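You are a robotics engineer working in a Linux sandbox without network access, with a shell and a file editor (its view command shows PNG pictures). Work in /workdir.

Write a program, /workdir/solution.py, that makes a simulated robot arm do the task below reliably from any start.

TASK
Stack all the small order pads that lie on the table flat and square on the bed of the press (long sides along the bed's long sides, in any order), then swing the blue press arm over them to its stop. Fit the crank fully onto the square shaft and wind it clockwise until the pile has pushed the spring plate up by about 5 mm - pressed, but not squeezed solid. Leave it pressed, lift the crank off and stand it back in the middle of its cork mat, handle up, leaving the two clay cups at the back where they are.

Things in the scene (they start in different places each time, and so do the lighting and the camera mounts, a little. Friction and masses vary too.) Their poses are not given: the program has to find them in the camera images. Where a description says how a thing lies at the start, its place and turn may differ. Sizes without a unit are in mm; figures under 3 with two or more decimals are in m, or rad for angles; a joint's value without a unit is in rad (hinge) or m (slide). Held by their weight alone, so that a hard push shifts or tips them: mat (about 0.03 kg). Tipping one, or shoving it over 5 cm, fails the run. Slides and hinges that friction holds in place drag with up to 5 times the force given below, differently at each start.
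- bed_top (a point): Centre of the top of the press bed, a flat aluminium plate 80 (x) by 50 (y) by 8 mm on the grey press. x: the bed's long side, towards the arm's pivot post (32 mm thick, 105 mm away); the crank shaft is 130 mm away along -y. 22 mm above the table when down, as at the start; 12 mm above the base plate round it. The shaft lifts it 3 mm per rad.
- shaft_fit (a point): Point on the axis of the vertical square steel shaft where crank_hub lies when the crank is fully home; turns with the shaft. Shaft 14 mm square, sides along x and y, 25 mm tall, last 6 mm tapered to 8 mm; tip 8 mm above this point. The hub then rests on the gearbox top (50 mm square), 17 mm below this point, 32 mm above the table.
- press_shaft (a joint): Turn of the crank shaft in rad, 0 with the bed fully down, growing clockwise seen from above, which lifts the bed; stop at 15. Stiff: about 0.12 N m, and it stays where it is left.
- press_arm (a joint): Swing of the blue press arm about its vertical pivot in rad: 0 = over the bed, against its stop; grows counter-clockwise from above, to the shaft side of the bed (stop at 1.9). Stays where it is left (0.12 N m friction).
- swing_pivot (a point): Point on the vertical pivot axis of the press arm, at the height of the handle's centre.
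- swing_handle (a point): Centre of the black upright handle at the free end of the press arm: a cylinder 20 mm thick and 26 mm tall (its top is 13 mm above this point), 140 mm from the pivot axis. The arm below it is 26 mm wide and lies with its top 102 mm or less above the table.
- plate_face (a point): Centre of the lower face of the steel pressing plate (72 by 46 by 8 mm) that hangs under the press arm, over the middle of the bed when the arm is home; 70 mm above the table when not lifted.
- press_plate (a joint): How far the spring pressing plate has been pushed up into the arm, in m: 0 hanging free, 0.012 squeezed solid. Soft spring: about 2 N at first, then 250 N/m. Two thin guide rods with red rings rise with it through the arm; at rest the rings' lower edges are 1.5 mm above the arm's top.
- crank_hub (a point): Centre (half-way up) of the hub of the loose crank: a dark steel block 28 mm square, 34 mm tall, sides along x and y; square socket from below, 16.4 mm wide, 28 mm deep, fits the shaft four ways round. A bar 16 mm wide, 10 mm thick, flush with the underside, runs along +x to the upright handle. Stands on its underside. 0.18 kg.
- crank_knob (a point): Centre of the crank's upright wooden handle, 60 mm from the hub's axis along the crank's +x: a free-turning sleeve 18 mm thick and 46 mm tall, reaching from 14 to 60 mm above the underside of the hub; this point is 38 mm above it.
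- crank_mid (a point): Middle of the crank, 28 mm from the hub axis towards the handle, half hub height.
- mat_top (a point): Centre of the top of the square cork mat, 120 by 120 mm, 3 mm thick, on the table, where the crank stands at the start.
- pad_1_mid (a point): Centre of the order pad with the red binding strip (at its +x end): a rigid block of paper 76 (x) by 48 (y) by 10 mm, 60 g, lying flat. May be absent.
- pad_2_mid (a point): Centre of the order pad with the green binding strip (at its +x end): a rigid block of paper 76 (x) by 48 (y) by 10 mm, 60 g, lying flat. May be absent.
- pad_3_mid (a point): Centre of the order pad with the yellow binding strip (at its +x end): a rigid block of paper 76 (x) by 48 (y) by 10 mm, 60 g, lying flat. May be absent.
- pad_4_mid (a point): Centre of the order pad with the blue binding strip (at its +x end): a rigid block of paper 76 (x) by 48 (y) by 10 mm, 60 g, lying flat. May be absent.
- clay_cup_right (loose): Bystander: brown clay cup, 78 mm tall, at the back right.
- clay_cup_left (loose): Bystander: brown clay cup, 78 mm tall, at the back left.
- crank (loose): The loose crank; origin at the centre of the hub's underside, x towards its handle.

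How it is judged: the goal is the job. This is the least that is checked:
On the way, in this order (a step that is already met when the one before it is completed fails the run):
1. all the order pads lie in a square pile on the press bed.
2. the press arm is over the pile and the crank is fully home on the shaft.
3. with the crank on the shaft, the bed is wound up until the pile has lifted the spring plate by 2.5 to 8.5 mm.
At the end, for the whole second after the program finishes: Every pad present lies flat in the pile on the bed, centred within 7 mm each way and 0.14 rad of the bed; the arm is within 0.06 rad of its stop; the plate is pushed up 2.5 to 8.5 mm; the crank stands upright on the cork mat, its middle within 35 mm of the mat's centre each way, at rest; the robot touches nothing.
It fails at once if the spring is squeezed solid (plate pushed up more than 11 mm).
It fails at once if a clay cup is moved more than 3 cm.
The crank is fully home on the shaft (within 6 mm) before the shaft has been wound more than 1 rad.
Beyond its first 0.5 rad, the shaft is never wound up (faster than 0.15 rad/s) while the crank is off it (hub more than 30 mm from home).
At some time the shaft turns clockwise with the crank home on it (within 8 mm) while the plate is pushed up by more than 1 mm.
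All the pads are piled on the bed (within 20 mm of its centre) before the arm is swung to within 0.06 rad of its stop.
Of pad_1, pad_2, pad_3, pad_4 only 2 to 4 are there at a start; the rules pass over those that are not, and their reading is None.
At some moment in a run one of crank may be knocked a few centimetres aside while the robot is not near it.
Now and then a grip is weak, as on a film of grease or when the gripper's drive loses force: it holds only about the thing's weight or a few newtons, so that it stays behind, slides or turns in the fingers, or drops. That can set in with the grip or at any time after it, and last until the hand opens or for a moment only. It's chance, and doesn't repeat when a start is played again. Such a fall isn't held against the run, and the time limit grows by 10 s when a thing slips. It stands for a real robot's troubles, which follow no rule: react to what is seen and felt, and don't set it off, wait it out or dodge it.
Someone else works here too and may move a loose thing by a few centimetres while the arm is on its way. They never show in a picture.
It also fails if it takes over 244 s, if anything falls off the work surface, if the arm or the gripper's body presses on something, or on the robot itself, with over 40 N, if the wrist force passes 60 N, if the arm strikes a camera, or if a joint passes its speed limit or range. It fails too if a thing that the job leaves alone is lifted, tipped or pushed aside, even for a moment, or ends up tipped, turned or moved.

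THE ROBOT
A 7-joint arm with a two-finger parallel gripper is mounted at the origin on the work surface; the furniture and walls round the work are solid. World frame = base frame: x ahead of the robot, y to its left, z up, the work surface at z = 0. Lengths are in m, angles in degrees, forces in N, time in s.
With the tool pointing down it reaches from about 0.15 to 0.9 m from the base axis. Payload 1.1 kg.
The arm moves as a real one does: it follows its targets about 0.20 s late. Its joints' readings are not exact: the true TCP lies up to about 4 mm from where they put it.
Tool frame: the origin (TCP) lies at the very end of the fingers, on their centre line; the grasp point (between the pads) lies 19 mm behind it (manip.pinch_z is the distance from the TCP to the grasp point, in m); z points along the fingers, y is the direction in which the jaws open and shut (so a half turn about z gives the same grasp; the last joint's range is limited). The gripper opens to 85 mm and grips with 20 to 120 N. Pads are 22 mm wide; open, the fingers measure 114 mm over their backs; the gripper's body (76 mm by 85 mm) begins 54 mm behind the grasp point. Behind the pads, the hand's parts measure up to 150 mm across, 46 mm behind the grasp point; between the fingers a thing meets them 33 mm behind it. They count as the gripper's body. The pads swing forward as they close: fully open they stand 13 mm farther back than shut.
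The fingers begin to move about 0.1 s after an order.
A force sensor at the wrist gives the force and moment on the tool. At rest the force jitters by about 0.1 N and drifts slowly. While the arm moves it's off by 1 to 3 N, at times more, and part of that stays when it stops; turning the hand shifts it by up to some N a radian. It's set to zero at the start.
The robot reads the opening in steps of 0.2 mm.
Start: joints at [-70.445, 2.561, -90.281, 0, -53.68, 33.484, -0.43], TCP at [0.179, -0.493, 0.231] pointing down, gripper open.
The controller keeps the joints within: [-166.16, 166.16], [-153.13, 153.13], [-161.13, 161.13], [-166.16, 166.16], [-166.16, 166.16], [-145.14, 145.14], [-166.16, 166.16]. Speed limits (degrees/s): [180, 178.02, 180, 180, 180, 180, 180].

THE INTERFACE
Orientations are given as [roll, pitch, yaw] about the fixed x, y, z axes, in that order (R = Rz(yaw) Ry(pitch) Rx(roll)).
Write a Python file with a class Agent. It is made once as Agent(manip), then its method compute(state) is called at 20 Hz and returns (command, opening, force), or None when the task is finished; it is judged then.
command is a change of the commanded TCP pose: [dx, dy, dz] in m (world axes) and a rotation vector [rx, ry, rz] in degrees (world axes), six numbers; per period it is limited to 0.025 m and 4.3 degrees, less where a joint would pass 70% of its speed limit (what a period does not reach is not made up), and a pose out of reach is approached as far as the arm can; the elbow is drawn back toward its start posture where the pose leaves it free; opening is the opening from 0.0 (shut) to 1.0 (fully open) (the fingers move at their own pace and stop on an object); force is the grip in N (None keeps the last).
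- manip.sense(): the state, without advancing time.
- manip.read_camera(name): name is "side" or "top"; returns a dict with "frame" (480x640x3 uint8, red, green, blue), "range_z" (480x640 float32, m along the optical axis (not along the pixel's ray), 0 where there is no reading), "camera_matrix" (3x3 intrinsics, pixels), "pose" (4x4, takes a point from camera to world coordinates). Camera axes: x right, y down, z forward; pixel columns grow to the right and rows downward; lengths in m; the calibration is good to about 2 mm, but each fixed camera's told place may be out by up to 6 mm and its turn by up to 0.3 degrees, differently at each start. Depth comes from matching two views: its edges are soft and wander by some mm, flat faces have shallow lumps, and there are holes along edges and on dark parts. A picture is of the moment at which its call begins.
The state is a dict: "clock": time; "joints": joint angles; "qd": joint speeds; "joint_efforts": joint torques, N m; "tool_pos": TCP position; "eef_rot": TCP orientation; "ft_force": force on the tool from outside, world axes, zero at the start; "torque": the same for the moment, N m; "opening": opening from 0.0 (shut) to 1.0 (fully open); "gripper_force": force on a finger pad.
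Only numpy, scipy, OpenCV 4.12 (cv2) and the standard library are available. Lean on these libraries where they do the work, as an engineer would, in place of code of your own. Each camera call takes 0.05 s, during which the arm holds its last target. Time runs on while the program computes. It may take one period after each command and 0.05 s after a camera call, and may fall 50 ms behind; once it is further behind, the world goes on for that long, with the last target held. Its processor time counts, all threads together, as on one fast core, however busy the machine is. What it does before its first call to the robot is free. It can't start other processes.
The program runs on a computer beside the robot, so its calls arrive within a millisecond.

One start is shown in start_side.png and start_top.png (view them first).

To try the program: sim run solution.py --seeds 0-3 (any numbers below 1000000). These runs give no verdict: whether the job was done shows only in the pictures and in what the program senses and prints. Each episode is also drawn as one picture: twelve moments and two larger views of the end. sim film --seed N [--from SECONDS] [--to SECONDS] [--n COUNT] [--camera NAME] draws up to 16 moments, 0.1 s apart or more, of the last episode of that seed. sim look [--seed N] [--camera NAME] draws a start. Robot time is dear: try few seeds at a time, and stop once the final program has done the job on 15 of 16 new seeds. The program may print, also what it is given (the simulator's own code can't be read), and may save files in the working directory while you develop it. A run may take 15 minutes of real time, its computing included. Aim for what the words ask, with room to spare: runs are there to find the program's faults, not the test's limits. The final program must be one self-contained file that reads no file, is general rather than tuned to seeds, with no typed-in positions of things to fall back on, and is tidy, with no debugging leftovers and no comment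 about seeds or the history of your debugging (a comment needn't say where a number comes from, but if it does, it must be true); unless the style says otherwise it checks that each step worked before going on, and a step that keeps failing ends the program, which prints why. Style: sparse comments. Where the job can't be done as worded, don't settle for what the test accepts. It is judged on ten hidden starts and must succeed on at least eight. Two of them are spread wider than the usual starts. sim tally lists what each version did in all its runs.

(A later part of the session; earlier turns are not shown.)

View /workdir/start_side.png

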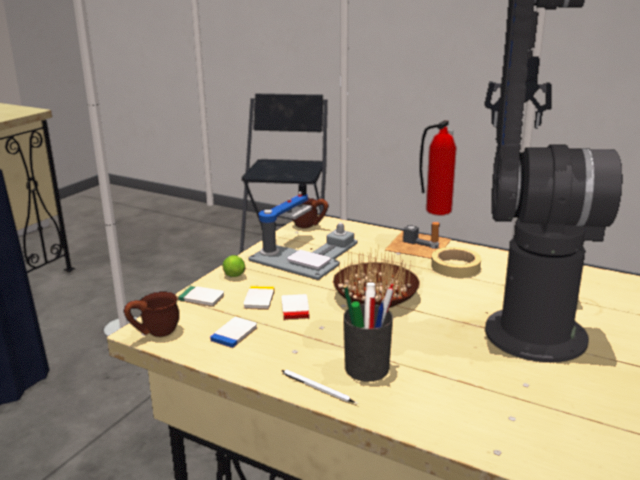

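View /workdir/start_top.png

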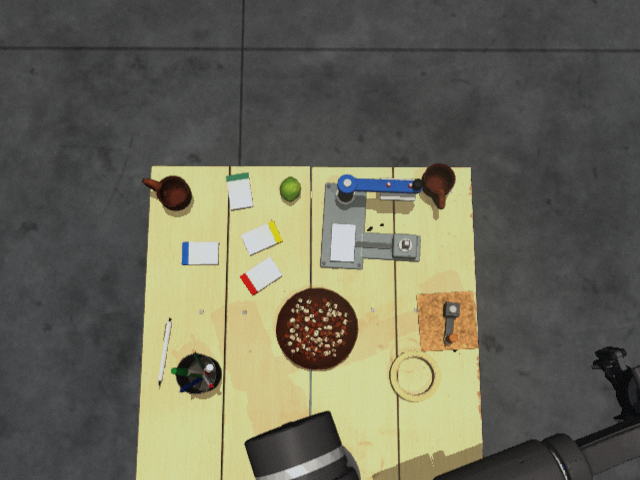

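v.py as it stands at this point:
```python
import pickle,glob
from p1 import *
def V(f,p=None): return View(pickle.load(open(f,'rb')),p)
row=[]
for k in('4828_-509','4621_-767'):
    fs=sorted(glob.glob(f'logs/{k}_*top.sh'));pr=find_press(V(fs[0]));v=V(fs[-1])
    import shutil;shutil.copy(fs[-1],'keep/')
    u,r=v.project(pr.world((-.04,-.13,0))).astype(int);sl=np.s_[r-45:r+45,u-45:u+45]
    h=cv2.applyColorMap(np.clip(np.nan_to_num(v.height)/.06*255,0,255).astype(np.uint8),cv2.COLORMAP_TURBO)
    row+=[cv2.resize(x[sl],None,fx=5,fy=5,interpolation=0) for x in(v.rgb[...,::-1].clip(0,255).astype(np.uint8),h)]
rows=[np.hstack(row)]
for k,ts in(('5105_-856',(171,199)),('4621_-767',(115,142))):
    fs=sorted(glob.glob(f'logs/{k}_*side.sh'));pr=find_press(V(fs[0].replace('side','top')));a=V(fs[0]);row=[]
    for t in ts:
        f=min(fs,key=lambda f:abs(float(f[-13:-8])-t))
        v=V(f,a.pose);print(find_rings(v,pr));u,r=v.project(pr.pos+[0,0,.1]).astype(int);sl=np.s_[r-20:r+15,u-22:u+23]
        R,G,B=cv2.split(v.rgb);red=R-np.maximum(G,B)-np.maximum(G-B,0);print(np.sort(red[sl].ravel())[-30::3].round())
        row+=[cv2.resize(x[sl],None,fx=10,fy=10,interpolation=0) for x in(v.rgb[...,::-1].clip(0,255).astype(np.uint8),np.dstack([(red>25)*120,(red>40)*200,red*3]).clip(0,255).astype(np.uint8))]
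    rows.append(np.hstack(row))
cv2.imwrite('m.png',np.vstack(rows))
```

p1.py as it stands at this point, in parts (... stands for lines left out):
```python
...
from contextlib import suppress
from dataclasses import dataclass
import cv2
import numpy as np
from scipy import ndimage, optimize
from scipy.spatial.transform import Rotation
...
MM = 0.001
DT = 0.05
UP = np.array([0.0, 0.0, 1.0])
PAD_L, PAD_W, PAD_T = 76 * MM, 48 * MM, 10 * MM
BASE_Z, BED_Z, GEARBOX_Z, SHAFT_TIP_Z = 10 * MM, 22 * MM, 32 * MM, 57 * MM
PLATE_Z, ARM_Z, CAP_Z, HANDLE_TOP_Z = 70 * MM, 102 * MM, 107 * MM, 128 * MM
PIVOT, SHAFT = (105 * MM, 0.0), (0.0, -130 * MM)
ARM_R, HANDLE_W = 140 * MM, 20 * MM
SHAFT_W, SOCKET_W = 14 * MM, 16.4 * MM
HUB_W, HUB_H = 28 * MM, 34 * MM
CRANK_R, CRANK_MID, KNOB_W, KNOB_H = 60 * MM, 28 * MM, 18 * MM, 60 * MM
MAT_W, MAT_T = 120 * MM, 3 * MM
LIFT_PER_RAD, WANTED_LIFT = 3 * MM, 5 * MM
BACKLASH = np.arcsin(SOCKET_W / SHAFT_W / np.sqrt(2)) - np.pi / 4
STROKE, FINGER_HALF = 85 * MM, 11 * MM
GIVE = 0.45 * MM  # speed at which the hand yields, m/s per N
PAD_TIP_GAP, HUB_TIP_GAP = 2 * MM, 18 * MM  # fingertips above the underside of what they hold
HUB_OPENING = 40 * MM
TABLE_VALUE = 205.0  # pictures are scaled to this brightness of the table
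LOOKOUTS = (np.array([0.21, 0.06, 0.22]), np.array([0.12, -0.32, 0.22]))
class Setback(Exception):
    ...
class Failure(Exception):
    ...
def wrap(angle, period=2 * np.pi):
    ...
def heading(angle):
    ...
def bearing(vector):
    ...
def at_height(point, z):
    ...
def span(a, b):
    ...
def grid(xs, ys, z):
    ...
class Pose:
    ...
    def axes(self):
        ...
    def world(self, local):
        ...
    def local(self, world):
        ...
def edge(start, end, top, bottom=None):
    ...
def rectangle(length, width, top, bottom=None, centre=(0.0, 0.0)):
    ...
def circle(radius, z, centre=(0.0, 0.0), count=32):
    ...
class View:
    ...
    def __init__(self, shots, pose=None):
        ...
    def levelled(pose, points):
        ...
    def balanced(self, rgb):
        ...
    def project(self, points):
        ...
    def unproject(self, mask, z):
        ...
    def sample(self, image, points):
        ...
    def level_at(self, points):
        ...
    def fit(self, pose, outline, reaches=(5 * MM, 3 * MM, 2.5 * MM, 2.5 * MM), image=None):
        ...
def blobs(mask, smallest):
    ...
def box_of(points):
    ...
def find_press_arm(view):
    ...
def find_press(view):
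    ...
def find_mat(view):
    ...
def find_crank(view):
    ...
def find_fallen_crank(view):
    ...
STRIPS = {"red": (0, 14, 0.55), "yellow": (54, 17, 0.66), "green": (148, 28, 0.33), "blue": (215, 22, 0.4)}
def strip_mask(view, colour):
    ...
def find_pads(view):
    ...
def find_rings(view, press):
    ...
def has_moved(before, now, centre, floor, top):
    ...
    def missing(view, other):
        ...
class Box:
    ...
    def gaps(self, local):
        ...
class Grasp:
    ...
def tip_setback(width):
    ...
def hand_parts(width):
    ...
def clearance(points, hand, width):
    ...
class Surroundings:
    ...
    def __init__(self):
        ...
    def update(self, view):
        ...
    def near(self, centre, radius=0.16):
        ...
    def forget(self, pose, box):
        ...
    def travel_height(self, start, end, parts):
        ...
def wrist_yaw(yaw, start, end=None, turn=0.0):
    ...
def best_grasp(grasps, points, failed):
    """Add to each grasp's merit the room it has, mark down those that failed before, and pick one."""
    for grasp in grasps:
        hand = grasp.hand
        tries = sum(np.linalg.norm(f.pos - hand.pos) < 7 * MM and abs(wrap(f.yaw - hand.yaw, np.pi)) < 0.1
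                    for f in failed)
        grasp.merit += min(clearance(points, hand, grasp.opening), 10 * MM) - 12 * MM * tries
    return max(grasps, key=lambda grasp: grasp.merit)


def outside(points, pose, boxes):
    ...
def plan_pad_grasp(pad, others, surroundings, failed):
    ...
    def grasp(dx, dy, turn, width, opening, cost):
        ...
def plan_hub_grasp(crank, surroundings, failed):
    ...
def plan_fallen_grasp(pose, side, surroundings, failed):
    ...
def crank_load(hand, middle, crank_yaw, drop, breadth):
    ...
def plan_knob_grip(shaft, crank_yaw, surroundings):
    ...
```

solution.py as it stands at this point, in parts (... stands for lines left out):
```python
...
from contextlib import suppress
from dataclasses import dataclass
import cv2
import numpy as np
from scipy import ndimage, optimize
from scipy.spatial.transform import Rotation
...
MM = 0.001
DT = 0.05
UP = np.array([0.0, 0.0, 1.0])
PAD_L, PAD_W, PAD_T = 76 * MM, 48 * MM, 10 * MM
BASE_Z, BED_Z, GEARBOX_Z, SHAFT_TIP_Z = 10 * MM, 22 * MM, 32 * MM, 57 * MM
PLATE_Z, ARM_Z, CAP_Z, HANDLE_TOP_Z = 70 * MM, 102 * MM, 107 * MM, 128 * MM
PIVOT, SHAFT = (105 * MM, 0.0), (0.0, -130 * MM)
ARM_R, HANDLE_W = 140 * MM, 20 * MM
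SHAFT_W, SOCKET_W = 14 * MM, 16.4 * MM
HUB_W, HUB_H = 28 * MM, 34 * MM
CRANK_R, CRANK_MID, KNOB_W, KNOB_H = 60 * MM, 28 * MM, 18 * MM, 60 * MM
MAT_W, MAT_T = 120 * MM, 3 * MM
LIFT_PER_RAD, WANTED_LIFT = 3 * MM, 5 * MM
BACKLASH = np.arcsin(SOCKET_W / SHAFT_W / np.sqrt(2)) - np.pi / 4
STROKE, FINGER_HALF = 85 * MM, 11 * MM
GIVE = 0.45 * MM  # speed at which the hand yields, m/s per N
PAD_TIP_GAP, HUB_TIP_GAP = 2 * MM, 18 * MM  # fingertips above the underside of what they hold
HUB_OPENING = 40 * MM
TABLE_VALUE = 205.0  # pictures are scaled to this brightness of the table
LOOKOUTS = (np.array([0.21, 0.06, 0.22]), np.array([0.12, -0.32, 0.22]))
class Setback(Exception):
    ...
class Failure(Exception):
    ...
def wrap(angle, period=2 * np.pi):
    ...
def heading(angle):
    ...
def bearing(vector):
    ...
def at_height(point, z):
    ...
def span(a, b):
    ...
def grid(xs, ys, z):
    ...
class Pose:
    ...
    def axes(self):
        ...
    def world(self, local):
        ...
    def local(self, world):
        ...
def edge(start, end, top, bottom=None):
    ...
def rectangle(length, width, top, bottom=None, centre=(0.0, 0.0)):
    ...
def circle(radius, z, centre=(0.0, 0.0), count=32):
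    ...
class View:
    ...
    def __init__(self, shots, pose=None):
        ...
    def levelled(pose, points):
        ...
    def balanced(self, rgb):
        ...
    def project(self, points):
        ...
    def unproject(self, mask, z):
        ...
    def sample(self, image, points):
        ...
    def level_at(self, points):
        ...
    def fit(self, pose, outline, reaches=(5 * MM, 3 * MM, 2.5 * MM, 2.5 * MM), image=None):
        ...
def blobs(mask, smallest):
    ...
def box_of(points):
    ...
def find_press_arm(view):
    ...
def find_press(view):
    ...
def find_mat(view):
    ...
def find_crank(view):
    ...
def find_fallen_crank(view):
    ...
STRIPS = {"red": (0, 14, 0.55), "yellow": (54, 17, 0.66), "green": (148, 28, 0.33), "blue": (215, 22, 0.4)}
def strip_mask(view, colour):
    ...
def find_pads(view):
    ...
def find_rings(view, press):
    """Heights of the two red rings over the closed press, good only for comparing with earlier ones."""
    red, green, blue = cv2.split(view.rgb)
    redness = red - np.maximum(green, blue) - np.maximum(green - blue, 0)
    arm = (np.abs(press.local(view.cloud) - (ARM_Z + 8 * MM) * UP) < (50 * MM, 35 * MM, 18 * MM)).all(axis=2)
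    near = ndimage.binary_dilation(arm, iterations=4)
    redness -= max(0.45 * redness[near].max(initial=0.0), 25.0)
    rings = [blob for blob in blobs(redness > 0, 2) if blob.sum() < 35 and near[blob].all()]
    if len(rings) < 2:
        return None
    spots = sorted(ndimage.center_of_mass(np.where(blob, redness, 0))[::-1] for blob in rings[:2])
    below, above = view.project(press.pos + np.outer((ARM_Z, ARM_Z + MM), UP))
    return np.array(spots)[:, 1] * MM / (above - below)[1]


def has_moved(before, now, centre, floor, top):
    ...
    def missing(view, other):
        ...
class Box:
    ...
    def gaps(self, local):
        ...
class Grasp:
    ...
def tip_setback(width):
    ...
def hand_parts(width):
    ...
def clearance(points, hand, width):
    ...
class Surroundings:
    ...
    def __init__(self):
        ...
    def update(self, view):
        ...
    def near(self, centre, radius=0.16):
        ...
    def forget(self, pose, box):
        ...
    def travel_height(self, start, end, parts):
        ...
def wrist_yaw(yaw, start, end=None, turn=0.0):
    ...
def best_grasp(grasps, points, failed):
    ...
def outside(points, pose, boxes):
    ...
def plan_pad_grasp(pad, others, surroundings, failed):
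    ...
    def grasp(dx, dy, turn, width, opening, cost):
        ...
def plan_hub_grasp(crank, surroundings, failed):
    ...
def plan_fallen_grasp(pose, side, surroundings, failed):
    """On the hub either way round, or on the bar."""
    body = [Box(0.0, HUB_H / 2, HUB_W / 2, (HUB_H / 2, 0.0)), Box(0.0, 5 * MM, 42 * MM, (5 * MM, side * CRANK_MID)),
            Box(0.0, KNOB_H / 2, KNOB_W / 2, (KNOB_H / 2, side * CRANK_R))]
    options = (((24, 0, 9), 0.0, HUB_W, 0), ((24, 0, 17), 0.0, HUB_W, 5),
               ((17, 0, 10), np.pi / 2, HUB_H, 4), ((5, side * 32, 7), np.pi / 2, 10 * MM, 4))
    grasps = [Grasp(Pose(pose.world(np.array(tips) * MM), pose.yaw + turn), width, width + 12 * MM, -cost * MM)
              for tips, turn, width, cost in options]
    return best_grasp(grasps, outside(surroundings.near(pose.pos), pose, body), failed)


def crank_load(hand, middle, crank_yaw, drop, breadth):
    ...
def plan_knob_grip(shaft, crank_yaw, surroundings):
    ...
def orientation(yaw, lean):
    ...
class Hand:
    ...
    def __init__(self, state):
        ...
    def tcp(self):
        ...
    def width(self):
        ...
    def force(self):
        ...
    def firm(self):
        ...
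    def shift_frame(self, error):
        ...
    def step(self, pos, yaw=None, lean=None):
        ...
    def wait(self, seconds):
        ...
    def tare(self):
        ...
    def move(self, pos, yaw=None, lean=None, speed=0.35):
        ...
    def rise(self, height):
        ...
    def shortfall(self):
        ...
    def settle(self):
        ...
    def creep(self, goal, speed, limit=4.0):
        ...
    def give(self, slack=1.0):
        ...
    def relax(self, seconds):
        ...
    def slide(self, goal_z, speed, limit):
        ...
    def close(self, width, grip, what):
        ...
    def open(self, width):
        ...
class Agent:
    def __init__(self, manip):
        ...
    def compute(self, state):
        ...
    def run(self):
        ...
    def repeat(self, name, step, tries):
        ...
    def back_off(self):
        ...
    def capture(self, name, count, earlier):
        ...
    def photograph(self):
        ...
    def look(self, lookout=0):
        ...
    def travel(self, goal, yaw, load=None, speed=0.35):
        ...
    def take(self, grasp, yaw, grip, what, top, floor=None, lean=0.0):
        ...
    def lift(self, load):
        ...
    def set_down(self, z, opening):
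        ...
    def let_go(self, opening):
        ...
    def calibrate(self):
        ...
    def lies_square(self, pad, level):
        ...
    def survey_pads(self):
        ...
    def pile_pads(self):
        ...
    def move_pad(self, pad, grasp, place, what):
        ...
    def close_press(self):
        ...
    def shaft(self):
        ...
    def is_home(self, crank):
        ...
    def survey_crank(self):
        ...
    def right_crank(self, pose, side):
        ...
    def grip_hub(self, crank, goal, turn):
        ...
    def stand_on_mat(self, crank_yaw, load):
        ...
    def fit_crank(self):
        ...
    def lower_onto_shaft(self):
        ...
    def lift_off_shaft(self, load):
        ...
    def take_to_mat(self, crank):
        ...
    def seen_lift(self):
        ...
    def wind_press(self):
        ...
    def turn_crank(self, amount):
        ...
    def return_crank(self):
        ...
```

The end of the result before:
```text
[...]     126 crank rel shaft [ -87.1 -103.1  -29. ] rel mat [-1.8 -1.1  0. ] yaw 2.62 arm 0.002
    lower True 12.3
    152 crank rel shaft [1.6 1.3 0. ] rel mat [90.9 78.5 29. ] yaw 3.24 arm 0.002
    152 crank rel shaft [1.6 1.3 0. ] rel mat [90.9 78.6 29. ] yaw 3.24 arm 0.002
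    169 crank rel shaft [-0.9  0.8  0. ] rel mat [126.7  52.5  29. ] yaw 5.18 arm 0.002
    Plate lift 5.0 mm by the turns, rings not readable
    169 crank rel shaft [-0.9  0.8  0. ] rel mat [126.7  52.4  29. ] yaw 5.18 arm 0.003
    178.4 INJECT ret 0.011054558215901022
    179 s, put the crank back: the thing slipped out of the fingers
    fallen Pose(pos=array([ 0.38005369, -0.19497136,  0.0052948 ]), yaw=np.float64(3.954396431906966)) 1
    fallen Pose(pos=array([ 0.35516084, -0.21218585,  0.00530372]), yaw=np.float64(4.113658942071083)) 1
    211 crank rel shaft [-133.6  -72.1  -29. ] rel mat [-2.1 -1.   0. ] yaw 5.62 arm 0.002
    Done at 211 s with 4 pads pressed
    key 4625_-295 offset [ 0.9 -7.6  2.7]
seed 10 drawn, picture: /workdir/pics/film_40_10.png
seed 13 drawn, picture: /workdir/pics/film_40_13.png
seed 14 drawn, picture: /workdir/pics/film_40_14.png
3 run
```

```bash
cd /workdir; cat > v.py <<'E'
import pickle,glob,itertools
from p1 import *
np.set_printoptions(precision=1,suppress=True)
def V(f,p=None): return View(pickle.load(open(f,'rb')),p)
k='4621_-767';L=pickle.load(open(f'logs/{k}.pk','rb'))
fs=sorted(glob.glob(f'logs/{k}_*top.sh'));a=V(fs[0]);v=V(fs[-1],a.pose);p,side=find_fallen_crank(v)
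for r,n in zip(L,L[1:]):
    if r['t']>126 and 'creep' in r['where'] and 'back_off' in n['where']: print(r['t'],p.local(r['tcp'])*1e3,r['tcp'][2],round(wrap(r['yaw']-p.yaw,np.pi),2),r['f'],r['tq'],r['w'])
u,r=v.project(p.pos).astype(int);S=12;o=np.array([u-25,r-45]);im=cv2.resize(v.rgb[r-45:r+25,u-25:u+45,::-1],None,fx=S,fy=S,interpolation=cv2.INTER_CUBIC).clip(0,255).astype(np.uint8)
ol=np.vstack([rectangle(HUB_H, HUB_W, HUB_W, 0.0, (HUB_H / 2, 0.0)),rectangle(10 * MM, 36 * MM, 19 * MM, 3 * MM, (5 * MM, side * 33 * MM)),rectangle(46 * MM, KNOB_W, 9 * MM, centre=(37 * MM, side * CRANK_R))])
for q in v.project(p.world(ol[:,:3])): cv2.circle(im,tuple(np.round((q+.5-o)*S).astype(int)),2,(0,255,0),-1)
cv2.imwrite('m.png',im)
su=Surroundings();su.update(v)
src=open('p1.py').read().replace("    return max(grasps, key=lambda grasp: grasp.merit)","    return [round(g.merit*1e3,1) for g in grasps]");exec(src);print(plan_fallen_grasp(p,side,su,[]))
k='4625_-295';fs=sorted(glob.glob(f'logs/{k}_*side.sh'));pr=find_press(V(fs[0].replace('side','top')));a=V(fs[0])
print([(f[-13:-8],find_rings(V(f,a.pose),pr)) for f in fs if 150<float(f[-13:-8])<175])
E
python3 v.py
```

View /workdir/m.png

```text
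132.0333 [23.7 -0.6 23.7] 0.02921909587400458 0.01 [-2.   0.5  9. ] [-0.   0.1 -0. ] 0.04003957845433255
139.2 [24.  -0.6 23.8] 0.0292785050099947 0.0 [-2.8  1.1 11.5] [-0.1  0.2 -0. ] 0.04003957845433255
146.9 [  4.9 -32.2  17.1] 0.022541541352421694 1.57 [-2.7 -0.9  6.1] [-0.1  0.4 -0. ] 0.022044262295081968
154.3333 [17.  -0.3 23.6] 0.02912283373028184 1.57 [-3.4  2.4 21.2] [0.6 0.  0.1] 0.04611299765807962
161.575 [24.  -0.6 23.9] 0.029385191612186234 0.0 [-1.1  0.5  9. ] [-0.1  0.1 -0. ] 0.04003957845433255
169.2417 [  4.8 -32.5  17.1] 0.02256930431177945 -1.57 [-2.9 -0.7  6.5] [-0.1  0.4  0. ] 0.022044262295081968
[np.float64(-4.9), np.float64(-7.3), np.float64(-12.6), np.float64(-8.5)]
[('152.3', array([-0.5, -0.5])), ('169.4', array([-0.5, -0.5]))]
```

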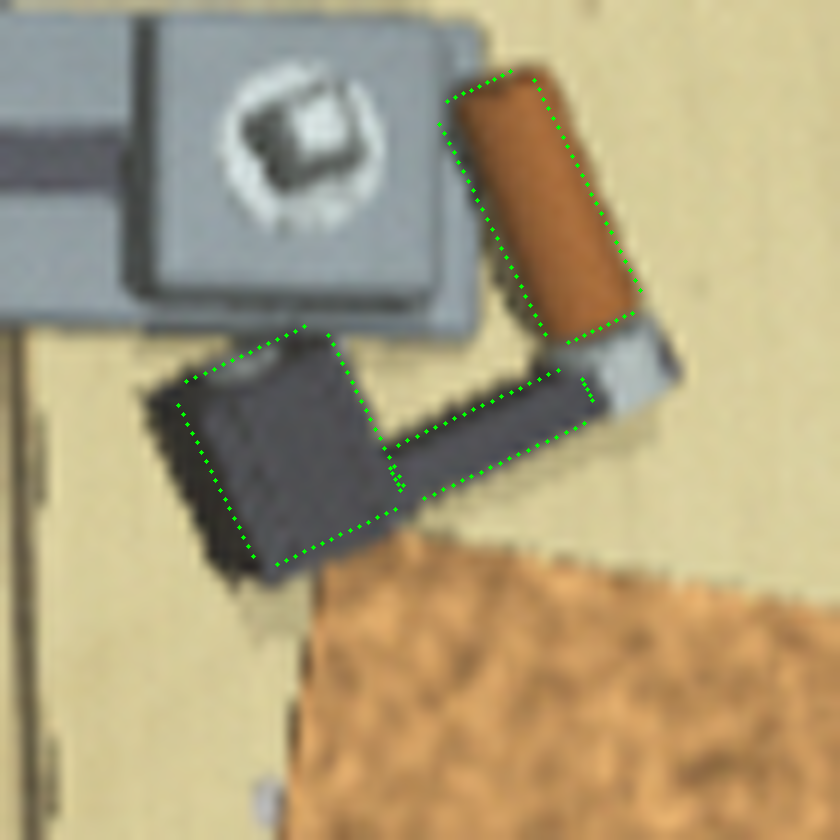

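```bash
cd /workdir; python3 - <<'E'
s=open('p1.py').read()
s=s.replace("((24, 0, 17), 0.0, HUB_W, 5),","((24, 0, 17), 0.0, HUB_W, 5), ((9, 0, 20), 0.0, HUB_W, 6),")
s=s.replace("((5, side * 32, 7), np.pi / 2, 10 * MM, 4))","((3, side * 33, 7), np.pi / 2, 10 * MM, 4))")
s=s.replace("pose.yaw + turn), width, width + 12 * MM, -cost * MM)\n              for tips, turn, width, cost in options]","pose.yaw + turn), width,\n                    max(width + 12 * MM, 26 * MM), -cost * MM) for tips, turn, width, cost in options]")
open('p1.py','w').write(s)
E
cat > v.py <<'E'
import pickle,glob
from p1 import *
def V(f,p=None): return View(pickle.load(open(f,'rb')),p)
k='4625_-295';fs=sorted(glob.glob(f'logs/{k}_*side.sh'));pr=find_press(V(fs[0].replace('side','top')));a=V(fs[0]);row=[]
for t in (152,169):
    f=min(fs,key=lambda f:abs(float(f[-13:-8])-t))
    v=V(f,a.pose);print(find_rings(v,pr)*1e3);u,r=v.project(pr.pos+[0,0,.1]).astype(int);sl=np.s_[r-20:r+15,u-22:u+23]
    R,G,B=cv2.split(v.rgb);red=R-np.maximum(G,B)-np.maximum(G-B,0)
    row+=[cv2.resize(x[sl],None,fx=10,fy=10,interpolation=0) for x in(v.rgb[...,::-1].clip(0,255).astype(np.uint8),np.dstack([(red>25)*120,(red>40)*200,red*3]).clip(0,255).astype(np.uint8))]
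cv2.imwrite('m.png',np.hstack(row))
E
python3 v.py; cat p1.py p2.py > solution.py; cat solution.py dbg.py h2.py > x.py; sim run x.py --seeds 13 | tail -12
```

View /workdir/m.png

```text
[-478.52201072 -487.76336766]
[-473.61814416 -482.83511565]
    Plate lift 5.0 mm by the turns, 4.7 mm by the rings
    115 crank rel shaft [-0.8  1.2  0. ] rel mat [  55.8 -130.2   29. ] yaw 5.04 arm 0.005
    122 s: weak grip on the crank, taking a fresh hold
    125.4 INJECT ret 0.012831917568654316
    126 s, put the crank back: the thing slipped out of the fingers
    fallen Pose(pos=array([ 0.38868394, -0.21074094,  0.00637643]), yaw=np.float64(0.42859389534013254)) -1
    fallen Pose(pos=array([ 0.29183767, -0.25595273,  0.00665313]), yaw=np.float64(0.899348700508133)) -1
    160 crank rel shaft [-151.3  -40.3  -29. ] rel mat [-2.8 -1.6  0. ] yaw 5.66 arm 0.005
    Done at 160 s with 4 pads pressed
    key 4621_-767 offset [-3.7 -3.   2.7]
seed 13 drawn, picture: /workdir/pics/film_41_13.png
1 run
```

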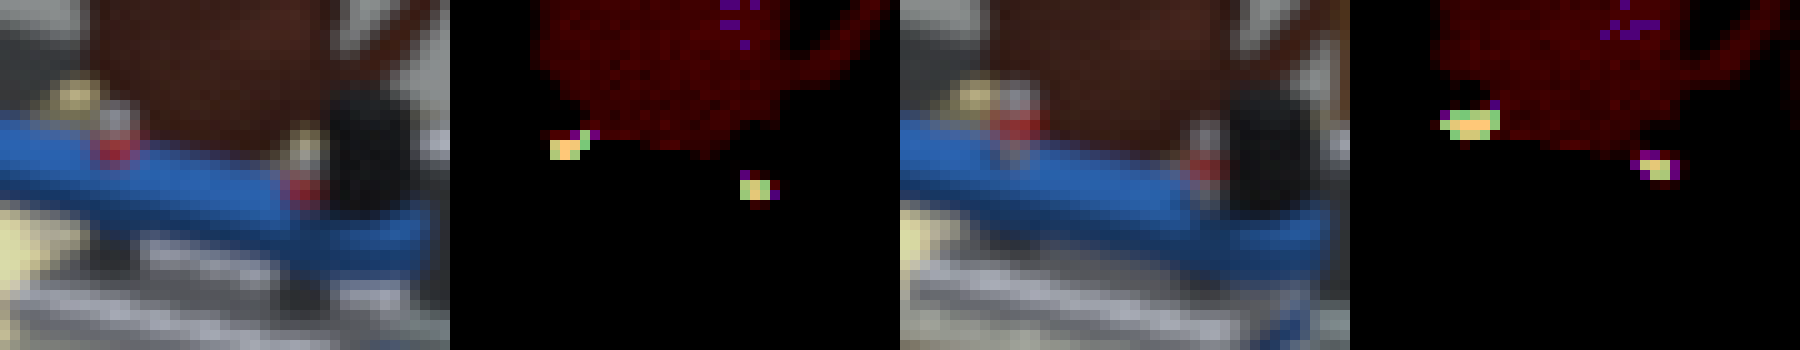

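```bash
cd /workdir; sed -i 's/blob.sum() < 35 and near\[blob\].all()/blob.sum() < 35 and near[blob].any()/' p1.py
cat > v.py <<'E'
import pickle,glob
from p1 import *
for k in sorted(glob.glob('logs/*.pk')):
    fs=sorted(glob.glob(k[:-3]+'_*side.sh'));L=lambda f:pickle.load(open(f,'rb'));t=View(L(fs[0].replace('side','top')));pr=find_press(t);a=View(L(fs[0]));R=[]
    for f in fs:
        if float(f[-13:-8])>80 and glob.glob(f.replace('side','top')):
            for s in L(f): R.append(find_rings(View([s],a.pose),pr))
    print(k,[None if r is None else tuple(np.round((r-R[0])*1e3,1).tolist()) for r in R])
E
python3 v.py; cat p1.py p2.py > solution.py; awk 'length>120{print FNR": "length}' solution.py; python3 -m pyflakes solution.py; sed -n 1,50p solution.py; sed -n '/^# -* task/,$p' solution.py
```

```text
logs/4621_-767.pk [(0.0, 0.0), (-0.0, 0.0), (-0.0, 0.0), (0.0, 0.0), (0.0, 0.0), (0.0, 0.0), (4.4, 4.9), (4.3, 5.1), (4.4, 4.9), (4.4, 5.0), (4.3, 5.1), (4.3, 5.0), (4.4, 5.0), (4.4, 5.1), (4.3, 5.0), (4.3, 5.1), (4.3, 5.2), (4.4, 5.0), (4.3, 5.0), (4.3, 5.0), (4.3, 5.0), (4.3, 5.1), (4.3, 5.1), (4.3, 5.1), (4.4, 5.2), (4.4, 5.1), (4.3, 5.1), (4.3, 5.0)]
logs/4625_-295.pk [(0.0, 0.0), (-0.0, 0.0), (-0.1, 0.0), (-0.0, -0.0), (-0.0, 0.0), (0.0, 0.1), (-0.0, 0.0), (-0.0, 0.0), (-0.0, 0.0), (0.0, 0.1), (4.9, 5.0), (4.9, 5.0), (4.9, 5.0), (4.9, 5.0), (4.9, 5.0), (4.9, 5.0), (4.9, 5.0), (4.9, 5.0)]
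logs/4828_-509.pk [(0.0, 0.0), (-0.1, 0.1), (4.8, 5.9), (4.9, 5.7), (4.9, 5.8), (4.8, 5.7), (4.8, 5.8), (4.9, 5.7)]
"""Pile the order pads in the press, close it, wind it tight and put the crank back."""
from contextlib import suppress
from dataclasses import dataclass

import cv2
import numpy as np
from scipy import ndimage, optimize
from scipy.spatial.transform import Rotation

cv2.setNumThreads(1)

MM = 0.001
DT = 0.05
UP = np.array([0.0, 0.0, 1.0])

PAD_L, PAD_W, PAD_T = 76 * MM, 48 * MM, 10 * MM
BASE_Z, BED_Z, GEARBOX_Z, SHAFT_TIP_Z = 10 * MM, 22 * MM, 32 * MM, 57 * MM
PLATE_Z, ARM_Z, CAP_Z, HANDLE_TOP_Z = 70 * MM, 102 * MM, 107 * MM, 128 * MM
PIVOT, SHAFT = (105 * MM, 0.0), (0.0, -130 * MM)
ARM_R, HANDLE_W = 140 * MM, 20 * MM
SHAFT_W, SOCKET_W = 14 * MM, 16.4 * MM
HUB_W, HUB_H = 28 * MM, 34 * MM
CRANK_R, CRANK_MID, KNOB_W, KNOB_H = 60 * MM, 28 * MM, 18 * MM, 60 * MM
MAT_W, MAT_T = 120 * MM, 3 * MM
LIFT_PER_RAD, WANTED_LIFT = 3 * MM, 5 * MM
BACKLASH = np.arcsin(SOCKET_W / SHAFT_W / np.sqrt(2)) - np.pi / 4

STROKE, FINGER_HALF = 85 * MM, 11 * MM
GIVE = 0.45 * MM  # speed at which the hand yields, m/s per N
PAD_TIP_GAP, HUB_TIP_GAP = 2 * MM, 18 * MM  # fingertips above the underside of what they hold
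HUB_OPENING = 40 * MM
TABLE_VALUE = 205.0  # pictures are scaled to this brightness of the table
LOOKOUTS = (np.array([0.21, 0.06, 0.22]), np.array([0.12, -0.32, 0.22]))


class Setback(Exception):
    """One try at a step went wrong; the step can be tried again."""


class Failure(Exception):
    """The job cannot be completed."""


# ---------------------------------------------------------------- geometry

def wrap(angle, period=2 * np.pi):
    return (angle + period / 2) % period - period / 2


def heading(angle):
# -------------------------------------------------------------------- task

class Agent:
    def __init__(self, manip):
        self.manip = manip
        self.job = self.run()
        self.surroundings = Surroundings()
        self.hand = self.top = self.side = self.press = self.mat = None
        self.refuge = None  # where the thing being carried can safely be set down
        self.homes, self.pile, self.failed_grasps = {}, [], []
        self.crank_yaw = self.unwound_yaw = self.rings = None

    def compute(self, state):
        self.hand = self.hand or Hand(state)
        self.hand.state = state
        try:
            return next(self.job, None)
        except (Failure, Setback) as reason:
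            print(f"Stopped at {state['clock']:.0f} s: {reason}")
            return None

    def run(self):
        self.photograph()
        self.press = find_press(self.top)
        self.homes = find_pads(self.top)
        self.mat = find_mat(self.top)
        if not self.homes:
            raise Failure("no pad is in sight")
        yield from self.repeat("feel for the press", self.calibrate, 3)
        yield from self.repeat("pile the pads", self.pile_pads, 13)
        yield from self.repeat("close the press", self.close_press, 5)
        yield from self.repeat("fit the crank", self.fit_crank, 7)
        yield from self.repeat("wind the press", self.wind_press, 7)
        yield from self.repeat("put the crank back", self.return_crank, 7)
        print(f"Done at {self.hand.state['clock']:.0f} s with {len(self.pile)} pads pressed")

    def repeat(self, name, step, tries):
        """Run a step until it finds its aim met, which it shows by returning True."""
        reason = "its aim is still not met"
        for _ in range(tries):
            try:
                if (yield from step()):
                    return
            except Setback as setback:
                reason = setback
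                print(f"{self.hand.state['clock']:.0f} s, {name}: {setback}")
                yield from self.back_off()
        raise Failure(f"could not {name}: {reason}")

    def back_off(self):
        """Set down whatever is held, let go and rise."""
        hand = self.hand
        carrying = hand.held is not None and self.refuge is not None
        hand.held = None
        yield from hand.step(at_height(hand.pos, hand.tcp[2]))
        yield from hand.relax(0.3)
        if carrying:
            with suppress(Setback):
                if span(hand.pos, self.refuge) > 8 * MM:
                    yield from hand.rise(25 * MM)
                    yield from hand.move(at_height(self.refuge, hand.pos[2]), speed=0.08)
                yield from hand.creep(at_height(hand.pos, self.refuge[2] - MM), 0.018)
        self.refuge = None
        if hand.opening < hand.width - MM:
            yield from hand.open(hand.width + 12 * MM)
        with suppress(Setback):
            yield from hand.rise(30 * MM)

    def capture(self, name, count, earlier):
        return View([self.manip.read_camera(name) for _ in range(count)], earlier and earlier.pose)

    def photograph(self):
        self.top = self.capture("top", 3, self.top)
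        self.side = self.capture("side", 2, self.side)
        self.surroundings.update(self.top)

    def look(self, lookout=0):
        """Draw the arm back out of the cameras' way and take new pictures."""
        hand, spot = self.hand, LOOKOUTS[lookout]
        if span(hand.pos, spot) > 5 * MM:
            yield from hand.move(at_height(hand.pos, max(hand.pos[2], 0.18)))
            yield from hand.move(hand.pos, lean=0.0)
            yield from hand.move(spot, np.clip(hand.yaw, bearing(spot) - 2, bearing(spot) + 2))
            yield from hand.wait(0.3)
        self.photograph()

    def travel(self, goal, yaw, load=None, speed=0.35):
        """Go up, across and down to the goal, with room for the hand and for the box round its load."""
        hand = self.hand
        parts = hand_parts(max(hand.opening, hand.width)) + ([load] if load else [])
        z = max(self.surroundings.travel_height(Pose(hand.pos, hand.yaw), Pose(goal, yaw), parts), goal[2])
        if z > hand.pos[2]:
            yield from hand.move(at_height(hand.pos, z), speed=speed)
        elif load:
            z = hand.pos[2]
        yield from hand.move(at_height(goal, z), yaw, speed=speed)
        if z > goal[2]:
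            yield from hand.move(goal, speed=speed)
        yield from hand.settle()

    def take(self, grasp, yaw, grip, what, top, floor=None, lean=0.0):
        """Come down round a thing and grip it. Given its floor, first check that it has not moved."""
        hand, target = self.hand, grasp.hand.pos
        hand.opening = grasp.opening
        above = at_height(target, top + 10 * MM)
        if lean:
            yield from self.travel(at_height(above, 0.14), yaw)
            yield from hand.move(above + 8 * MM * UP, lean=lean)
            yield from hand.settle()
        else:
            yield from self.travel(above, yaw)
        if floor is not None and has_moved(self.side, self.capture("side", 1, self.side), target, floor, top):
            raise Setback(f"the {what} has been moved")
        self.failed_grasps.append(grasp.hand)
        yield from hand.tare()
        if (yield from hand.creep(target, 0.022)) is not None:
            raise Setback(f"a finger met something beside the {what}")
        yield from hand.close(grasp.width, grip, what)
        self.failed_grasps.pop()

    def lift(self, load):
        """Take a gripped thing off its support."""
        hand = self.hand
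        self.refuge = hand.pos
        self.surroundings.forget(Pose(hand.pos, hand.yaw), load)
        yield from hand.rise(12 * MM)
        hand.airborne = True

    def set_down(self, z, opening):
        """Lower the carried thing until it rests, at about TCP height z, and let go."""
        hand = self.hand
        self.refuge = at_height(hand.pos, z)
        yield from hand.tare()
        yield from hand.creep(self.refuge - 2.5 * MM * UP, 0.012, limit=3.0)
        yield from hand.wait(0.1)
        yield from self.let_go(opening)

    def let_go(self, opening):
        self.refuge = None
        yield from self.hand.open(opening)
        yield from self.hand.rise(25 * MM)

    def calibrate(self):
        """Touch the bed's top and side and the gearbox's front to bring camera and arm into one frame."""
        hand, press = self.hand, self.press
        hand.opening = 0.0
        spot = press.world((-15 * MM, 0.0, BED_Z))
        along = wrist_yaw(press.yaw, press.pos)
        yield from self.travel(spot + 12 * MM * UP, along - np.pi / 2)
        yield from hand.tare()
        touch = yield from hand.creep(spot - 10 * MM * UP, 0.012)
        if touch is None:
            raise Setback("the top of the bed was not felt")
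        hand.shift_frame((touch[2] - BED_Z) * UP)
        for face, normal in (((-15 * MM, 25 * MM, BED_Z), np.pi / 2), ((-25 * MM, SHAFT[1], GEARBOX_Z), np.pi)):
            outward = heading(press.yaw + normal)
            expected = press.world(face) + FINGER_HALF * outward - 7 * MM * UP
            start = expected + 17 * MM * outward
            yield from self.travel(start + 12 * MM * UP, along + normal - np.pi)
            yield from hand.tare()
            if (yield from hand.creep(start, 0.022)) is not None:
                raise Setback("the fingers came down on the press instead of beside it")
            touch = yield from hand.creep(expected - 15 * MM * outward, 0.016, limit=2.5)
            if touch is None:
                raise Setback("the side of the press was not felt")
            hand.shift_frame(((touch - expected) @ outward) * outward)
            yield from hand.move(hand.pos + 4 * MM * outward)
        return True

    # Pads

    def lies_square(self, pad, level):
        x, y, z = self.press.local(pad.pos)
        return (max(abs(x), abs(y)) < 3.8 * MM and abs(wrap(pad.yaw - self.press.yaw, np.pi)) < 0.07
                and abs(z - BED_Z - (level + 1) * PAD_T) < 5 * MM)

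    def survey_pads(self):
        """Bring the record of the pile up to date; return the pads in sight."""
        for lookout in range(len(LOOKOUTS)):
            yield from self.look(lookout)
            pads = find_pads(self.top)
            self.homes = {**pads, **self.homes}
            for level, colour in enumerate(self.pile):
                if colour in pads and not self.lies_square(pads[colour], level):
                    del self.pile[level:]
                    break
            self.pile += [colour for colour, pad in pads.items()
                          if colour not in self.pile and self.lies_square(pad, len(self.pile))]
            missing = set(self.homes) - set(self.pile)
            if not missing or missing & set(pads):
                return pads
        raise Setback(f"the {missing.pop()} pad is not in sight")

    def pile_pads(self):
        pads = yield from self.survey_pads()
        loose = [colour for colour in pads if colour not in self.pile]
        if not loose:
            return True
        grasps = {colour: plan_pad_grasp(pads[colour], [p for c, p in pads.items() if c != colour],
                                         self.surroundings, self.failed_grasps) for colour in loose}
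        astray = [colour for colour in loose if span(pads[colour].pos, self.press.pos) < 85 * MM]
        colour = max(astray or loose, key=lambda c: (round(pads[c].pos[2] / PAD_T), grasps[c].merit))
        place = Pose(at_height(self.press.pos, BED_Z + (len(self.pile) + 1) * PAD_T), self.press.yaw)
        if len(astray) > 1:
            place = self.homes[colour]
        yield from self.move_pad(pads[colour], grasps[colour], place, f"{colour} pad")

    def move_pad(self, pad, grasp, place, what):
        options = []
        for flip in (0.0, np.pi, -np.pi):
            turn = wrap(place.yaw - pad.yaw, np.pi) + flip
            yaw = wrist_yaw(grasp.hand.yaw, pad.pos, place.pos, turn)
            strain = max(abs(yaw - bearing(pad.pos)), abs(yaw + turn - bearing(place.pos)))
            options.append((abs(turn) + 10 * (strain > 2.6), turn, yaw))
        _, turn, yaw = min(options)
        yield from self.take(grasp, yaw, 35.0, what, pad.pos[2], pad.pos[2] - PAD_T)
        length = PAD_L + PAD_W - grasp.width + 2 * span(pad.pos, grasp.hand.pos)
        load = Box(0.0, length / 2, grasp.width / 2)
        goal = Pose(place.pos, pad.yaw + turn).world(pad.local(grasp.hand.pos))
        yield from self.lift(load)
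        yield from self.travel(goal + 9 * MM * UP, yaw + turn, load, speed=0.25)
        yield from self.set_down(goal[2], grasp.width + 14 * MM)

    # Press arm

    def close_press(self):
        hand, press = self.hand, self.press
        yield from self.look()
        home = press.yaw + np.pi
        angle = wrap(find_press_arm(self.top).yaw - home)
        if abs(angle) < 0.03:
            return True
        pivot = press.world((*PIVOT, ARM_Z + 5 * MM))
        handle = pivot + ARM_R * heading(home + angle)
        yaw = wrist_yaw(home + angle, handle, press.pos, -angle)
        grasp = Grasp(Pose(handle, yaw), HANDLE_W, 45 * MM)
        yield from self.take(grasp, yaw, 25.0, "arm's handle", HANDLE_TOP_Z)
        radius, yaw, rate, drag = span(hand.pos, pivot), yaw - angle, 0.0, []
        while angle > -0.1:
            load = -hand.force @ heading(home + angle - np.pi / 2)
            if angle > 0.08:
                drag.append(load)
            if load > (20 if angle > 0.08 else np.median(drag or [5.0]) + 6):
                break
            rate = min(rate + 0.05, np.clip(2.5 * (angle - 0.06), 0.07, 0.55))
            angle -= rate * DT
            give = hand.give()
            radius += give @ heading(home + angle)
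            pivot[2] = max(hand.pos[2] + give[2], ARM_Z + 4 * MM)
            yield from hand.step(pivot + radius * heading(home + angle), yaw + angle)
        yield from hand.step(hand.tcp)
        yield from hand.wait(0.2)
        yield from self.let_go(grasp.opening)

    # Crank

    @property
    def shaft(self):
        return self.press.world((*SHAFT, GEARBOX_Z))

    def is_home(self, crank):
        return span(crank.pos, self.shaft) < 6 * MM and abs(crank.pos[2] - GEARBOX_Z) < 4 * MM

    def survey_crank(self):
        """Return the upright crank, or None after a move towards standing a fallen one up."""
        for lookout in range(len(LOOKOUTS)):
            yield from self.look(lookout)
            self.mat = find_mat(self.top) or self.mat
            if self.mat is None:
                continue
            crank = find_crank(self.top)
            if crank is not None:
                return crank
            fallen = find_fallen_crank(self.top)
            if fallen is not None:
                yield from self.right_crank(*fallen)
                return None
        raise Setback("the mat is not in sight" if self.mat is None else
                      "the crank is not in sight, standing or on its side")

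    def right_crank(self, pose, side):
        """Lay a fallen crank on the mat, where the hand has room to lean; from there, roll it upright."""
        hand, mat = self.hand, self.mat
        turn = wrap(bearing(mat.pos) + np.pi / 2 - pose.yaw, np.pi)
        middle = pose.world((24 * MM, side * CRANK_MID, 0.0))
        laid = Pose(mat.pos, pose.yaw + turn)
        ready = span(middle, mat.pos) < 20 * MM and abs(turn) < 0.3
        if ready:
            grasp = Grasp(Pose(at_height(pose.world((24 * MM, 0.0, 0.0)), MAT_T + 13 * MM), pose.yaw),
                          HUB_W, HUB_OPENING)
        else:
            grasp = plan_fallen_grasp(pose, side, self.surroundings, self.failed_grasps)
        yaw = wrist_yaw(grasp.hand.yaw, pose.pos, mat.pos, turn)
        lean = np.cos(yaw - pose.yaw) * np.pi / 4 if ready else 0.0
        yield from self.take(grasp, yaw, 70.0, "fallen crank", pose.pos[2] + HUB_W, pose.pos[2] + 5 * MM, lean)
        load = crank_load(hand, middle, pose.yaw + np.pi / 2, hand.pos[2] - pose.pos[2] + 4 * MM, 72 * MM)
        yield from self.lift(load)
        if ready:
            goal = laid.world((0.0, -side * CRANK_MID, 24 * MM))
            yield from hand.move(goal + 22 * MM * UP, yaw + turn)
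            yield from hand.move(hand.pos, lean=-lean)
            yield from hand.settle()
        else:
            goal = laid.world(Pose(middle, pose.yaw).local(grasp.hand.pos))
            yield from self.travel(goal + 20 * MM * UP, yaw + turn, load, speed=0.2)
        yield from self.set_down(goal[2] - 2 * MM, grasp.opening)

    def grip_hub(self, crank, goal, turn):
        """Grip the standing crank and return the box round it."""
        grasp = plan_hub_grasp(crank, self.surroundings, self.failed_grasps)
        floor = None if span(crank.pos, self.shaft) < 10 * MM else crank.pos[2] + 10 * MM
        yield from self.take(grasp, wrist_yaw(grasp.hand.yaw, crank.pos, goal, turn), 70.0, "crank",
                             crank.pos[2] + KNOB_H - 4 * MM, floor)
        return crank_load(self.hand, crank.world((CRANK_MID, 0.0, 0.0)), crank.yaw, HUB_TIP_GAP, HUB_W)

    def stand_on_mat(self, crank_yaw, load):
        goal = self.mat.pos - CRANK_MID * heading(crank_yaw) + HUB_TIP_GAP * UP
        self.refuge = goal
        yield from self.travel(goal + 16 * MM * UP, self.hand.yaw, load, speed=0.2)
        yield from self.set_down(goal[2], HUB_OPENING)

    def fit_crank(self):
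        hand, shaft = self.hand, self.shaft
        crank = yield from self.survey_crank()
        if crank is None:
            return False
        turn = wrap(self.press.yaw - crank.yaw, np.pi / 2)
        if self.is_home(crank):
            self.crank_yaw, self.unwound_yaw = crank.yaw, crank.yaw + turn
            self.rings = find_rings(self.side, self.press)
            return True
        if span(crank.pos, shaft) < 10 * MM or crank.pos[2] > MAT_T + 4 * MM:
            yield from self.take_to_mat(crank)
            return False
        load = yield from self.grip_hub(crank, shaft, turn)
        yield from self.lift(load)
        yield from self.travel(at_height(shaft, SHAFT_TIP_Z + HUB_TIP_GAP + 14 * MM), hand.yaw + turn, load, 0.2)
        yield from hand.tare()
        if (yield from self.lower_onto_shaft()):
            yield from self.let_go(HUB_OPENING)
        else:
            print(f"{hand.state['clock']:.0f} s: the crank does not go onto the shaft, taking a fresh hold")
            yield from hand.rise(12 * MM)
            yield from self.stand_on_mat(crank.yaw + turn, load)
        return False

    def lower_onto_shaft(self):
        """Let the taper guide the socket; if the hub lands on the tip, try a little to each side."""
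        hand = self.hand
        centre, seated = Pose(hand.pos, hand.yaw), GEARBOX_Z + HUB_TIP_GAP
        for dx, dy in ((0, 0), (5, 0), (-5, 0), (0, 5), (0, -5)):
            yield from hand.move(at_height(centre.world((dx * MM, dy * MM, 0.0)), hand.pos[2]))
            yield from hand.slide(seated - 3 * MM, 0.014, 12.0)
            yield from hand.step(at_height(hand.pos, hand.tcp[2]))
            if hand.tcp[2] < seated + 14 * MM:
                return span(hand.tcp, self.shaft) < 12 * MM
            yield from hand.slide(max(hand.tcp[2], SHAFT_TIP_Z + HUB_TIP_GAP) + MM, 0.02, 20.0)
        return False

    def lift_off_shaft(self, load):
        hand = self.hand
        self.refuge = hand.pos
        self.surroundings.forget(Pose(hand.pos, hand.yaw), load)
        yield from hand.relax(0.3)
        for twist in (0.0, 0.06, -0.12):
            yield from hand.move(hand.pos, hand.yaw + twist)
            if (yield from hand.slide(SHAFT_TIP_Z + HUB_TIP_GAP - 6 * MM, 0.025, 20.0)):
                hand.airborne = True
                yield from hand.move(at_height(hand.pos, SHAFT_TIP_Z + HUB_TIP_GAP + 16 * MM), speed=0.06)
                yield from hand.wait(0.15)
                return
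        raise Setback("the crank sticks on the shaft")

    def take_to_mat(self, crank):
        load = yield from self.grip_hub(crank, self.mat.pos, 0.0)
        if span(crank.pos, self.shaft) < 10 * MM:
            yield from self.lift_off_shaft(load)
        else:
            yield from self.lift(load)
        yield from self.stand_on_mat(crank.yaw, load)

    def seen_lift(self):
        """How far the red rings have risen, or None unless both are seen and agree."""
        rings = find_rings(self.side, self.press)
        if rings is None or self.rings is None or np.ptp(rings - self.rings) > 2.2 * MM:
            return None
        return float(np.mean(rings - self.rings))

    def wind_press(self):
        """Count the turns that the pile's height calls for, then go by the rings."""
        crank = yield from self.survey_crank()
        if crank is None or span(crank.pos, self.shaft) > 10 * MM:
            raise Failure("the crank has left the shaft")
        self.crank_yaw += wrap(crank.yaw - self.crank_yaw)
        pile_top = BED_Z + len(self.pile) * PAD_T + (self.unwound_yaw - self.crank_yaw) * LIFT_PER_RAD
        lift, seen = pile_top - PLATE_Z, self.seen_lift()
        if seen is not None and (seen > MM or lift > 3 * MM):
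            lift = np.clip(seen, lift - 4 * MM, lift + 4 * MM)
        if abs(lift - WANTED_LIFT) < 1.3 * MM:
            print(f"Plate lift {(pile_top - PLATE_Z) / MM:.1f} mm by the turns, "
                  + ("rings not readable" if seen is None else f"{seen / MM:.1f} mm by the rings"))
            return True
        yield from self.turn_crank((WANTED_LIFT - lift) / LIFT_PER_RAD)

    def turn_crank(self, amount):
        """Turn the shaft clockwise by the amount and leave the crank in the middle of its play."""
        hand = self.hand
        grasp = plan_knob_grip(self.shaft, self.crank_yaw, self.surroundings)
        yield from self.take(grasp, wrist_yaw(grasp.hand.yaw, self.shaft), 60.0, "crank's handle", GEARBOX_Z + KNOB_H)
        angle, end = self.crank_yaw, self.crank_yaw - amount
        centre = hand.pos - CRANK_R * heading(angle)
        for goal in (end - np.sign(amount) * BACKLASH, end):
            rate, sign = 0.0, np.sign(goal - angle)
            while sign * (goal - self.crank_yaw) > 0.015:
                if -hand.force @ heading(self.crank_yaw + sign * np.pi / 2) > 30 or sign * (angle - goal) > 0.3:
                    raise Setback("the crank does not turn")
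                rate = min(rate + 0.08, np.clip(2.5 * sign * (goal - angle), 0.12, 0.85))
                angle += sign * rate * DT
                give, outward = hand.give(1.5), heading(self.crank_yaw)
                centre = centre + (give @ outward) * outward + give[2] * UP
                yield from hand.step(centre + CRANK_R * heading(angle))
                self.crank_yaw += wrap(bearing(hand.tcp - centre) - self.crank_yaw)
        yield from hand.relax(0.2)
        yield from self.let_go(grasp.opening)

    def return_crank(self):
        crank = yield from self.survey_crank()
        if crank is None:
            return False
        x, y, z = self.mat.local(crank.world((CRANK_MID, 0.0, 0.0)))
        if max(abs(x), abs(y)) < 12 * MM and abs(z) < 5 * MM:
            return True
        yield from self.take_to_mat(crank)
```

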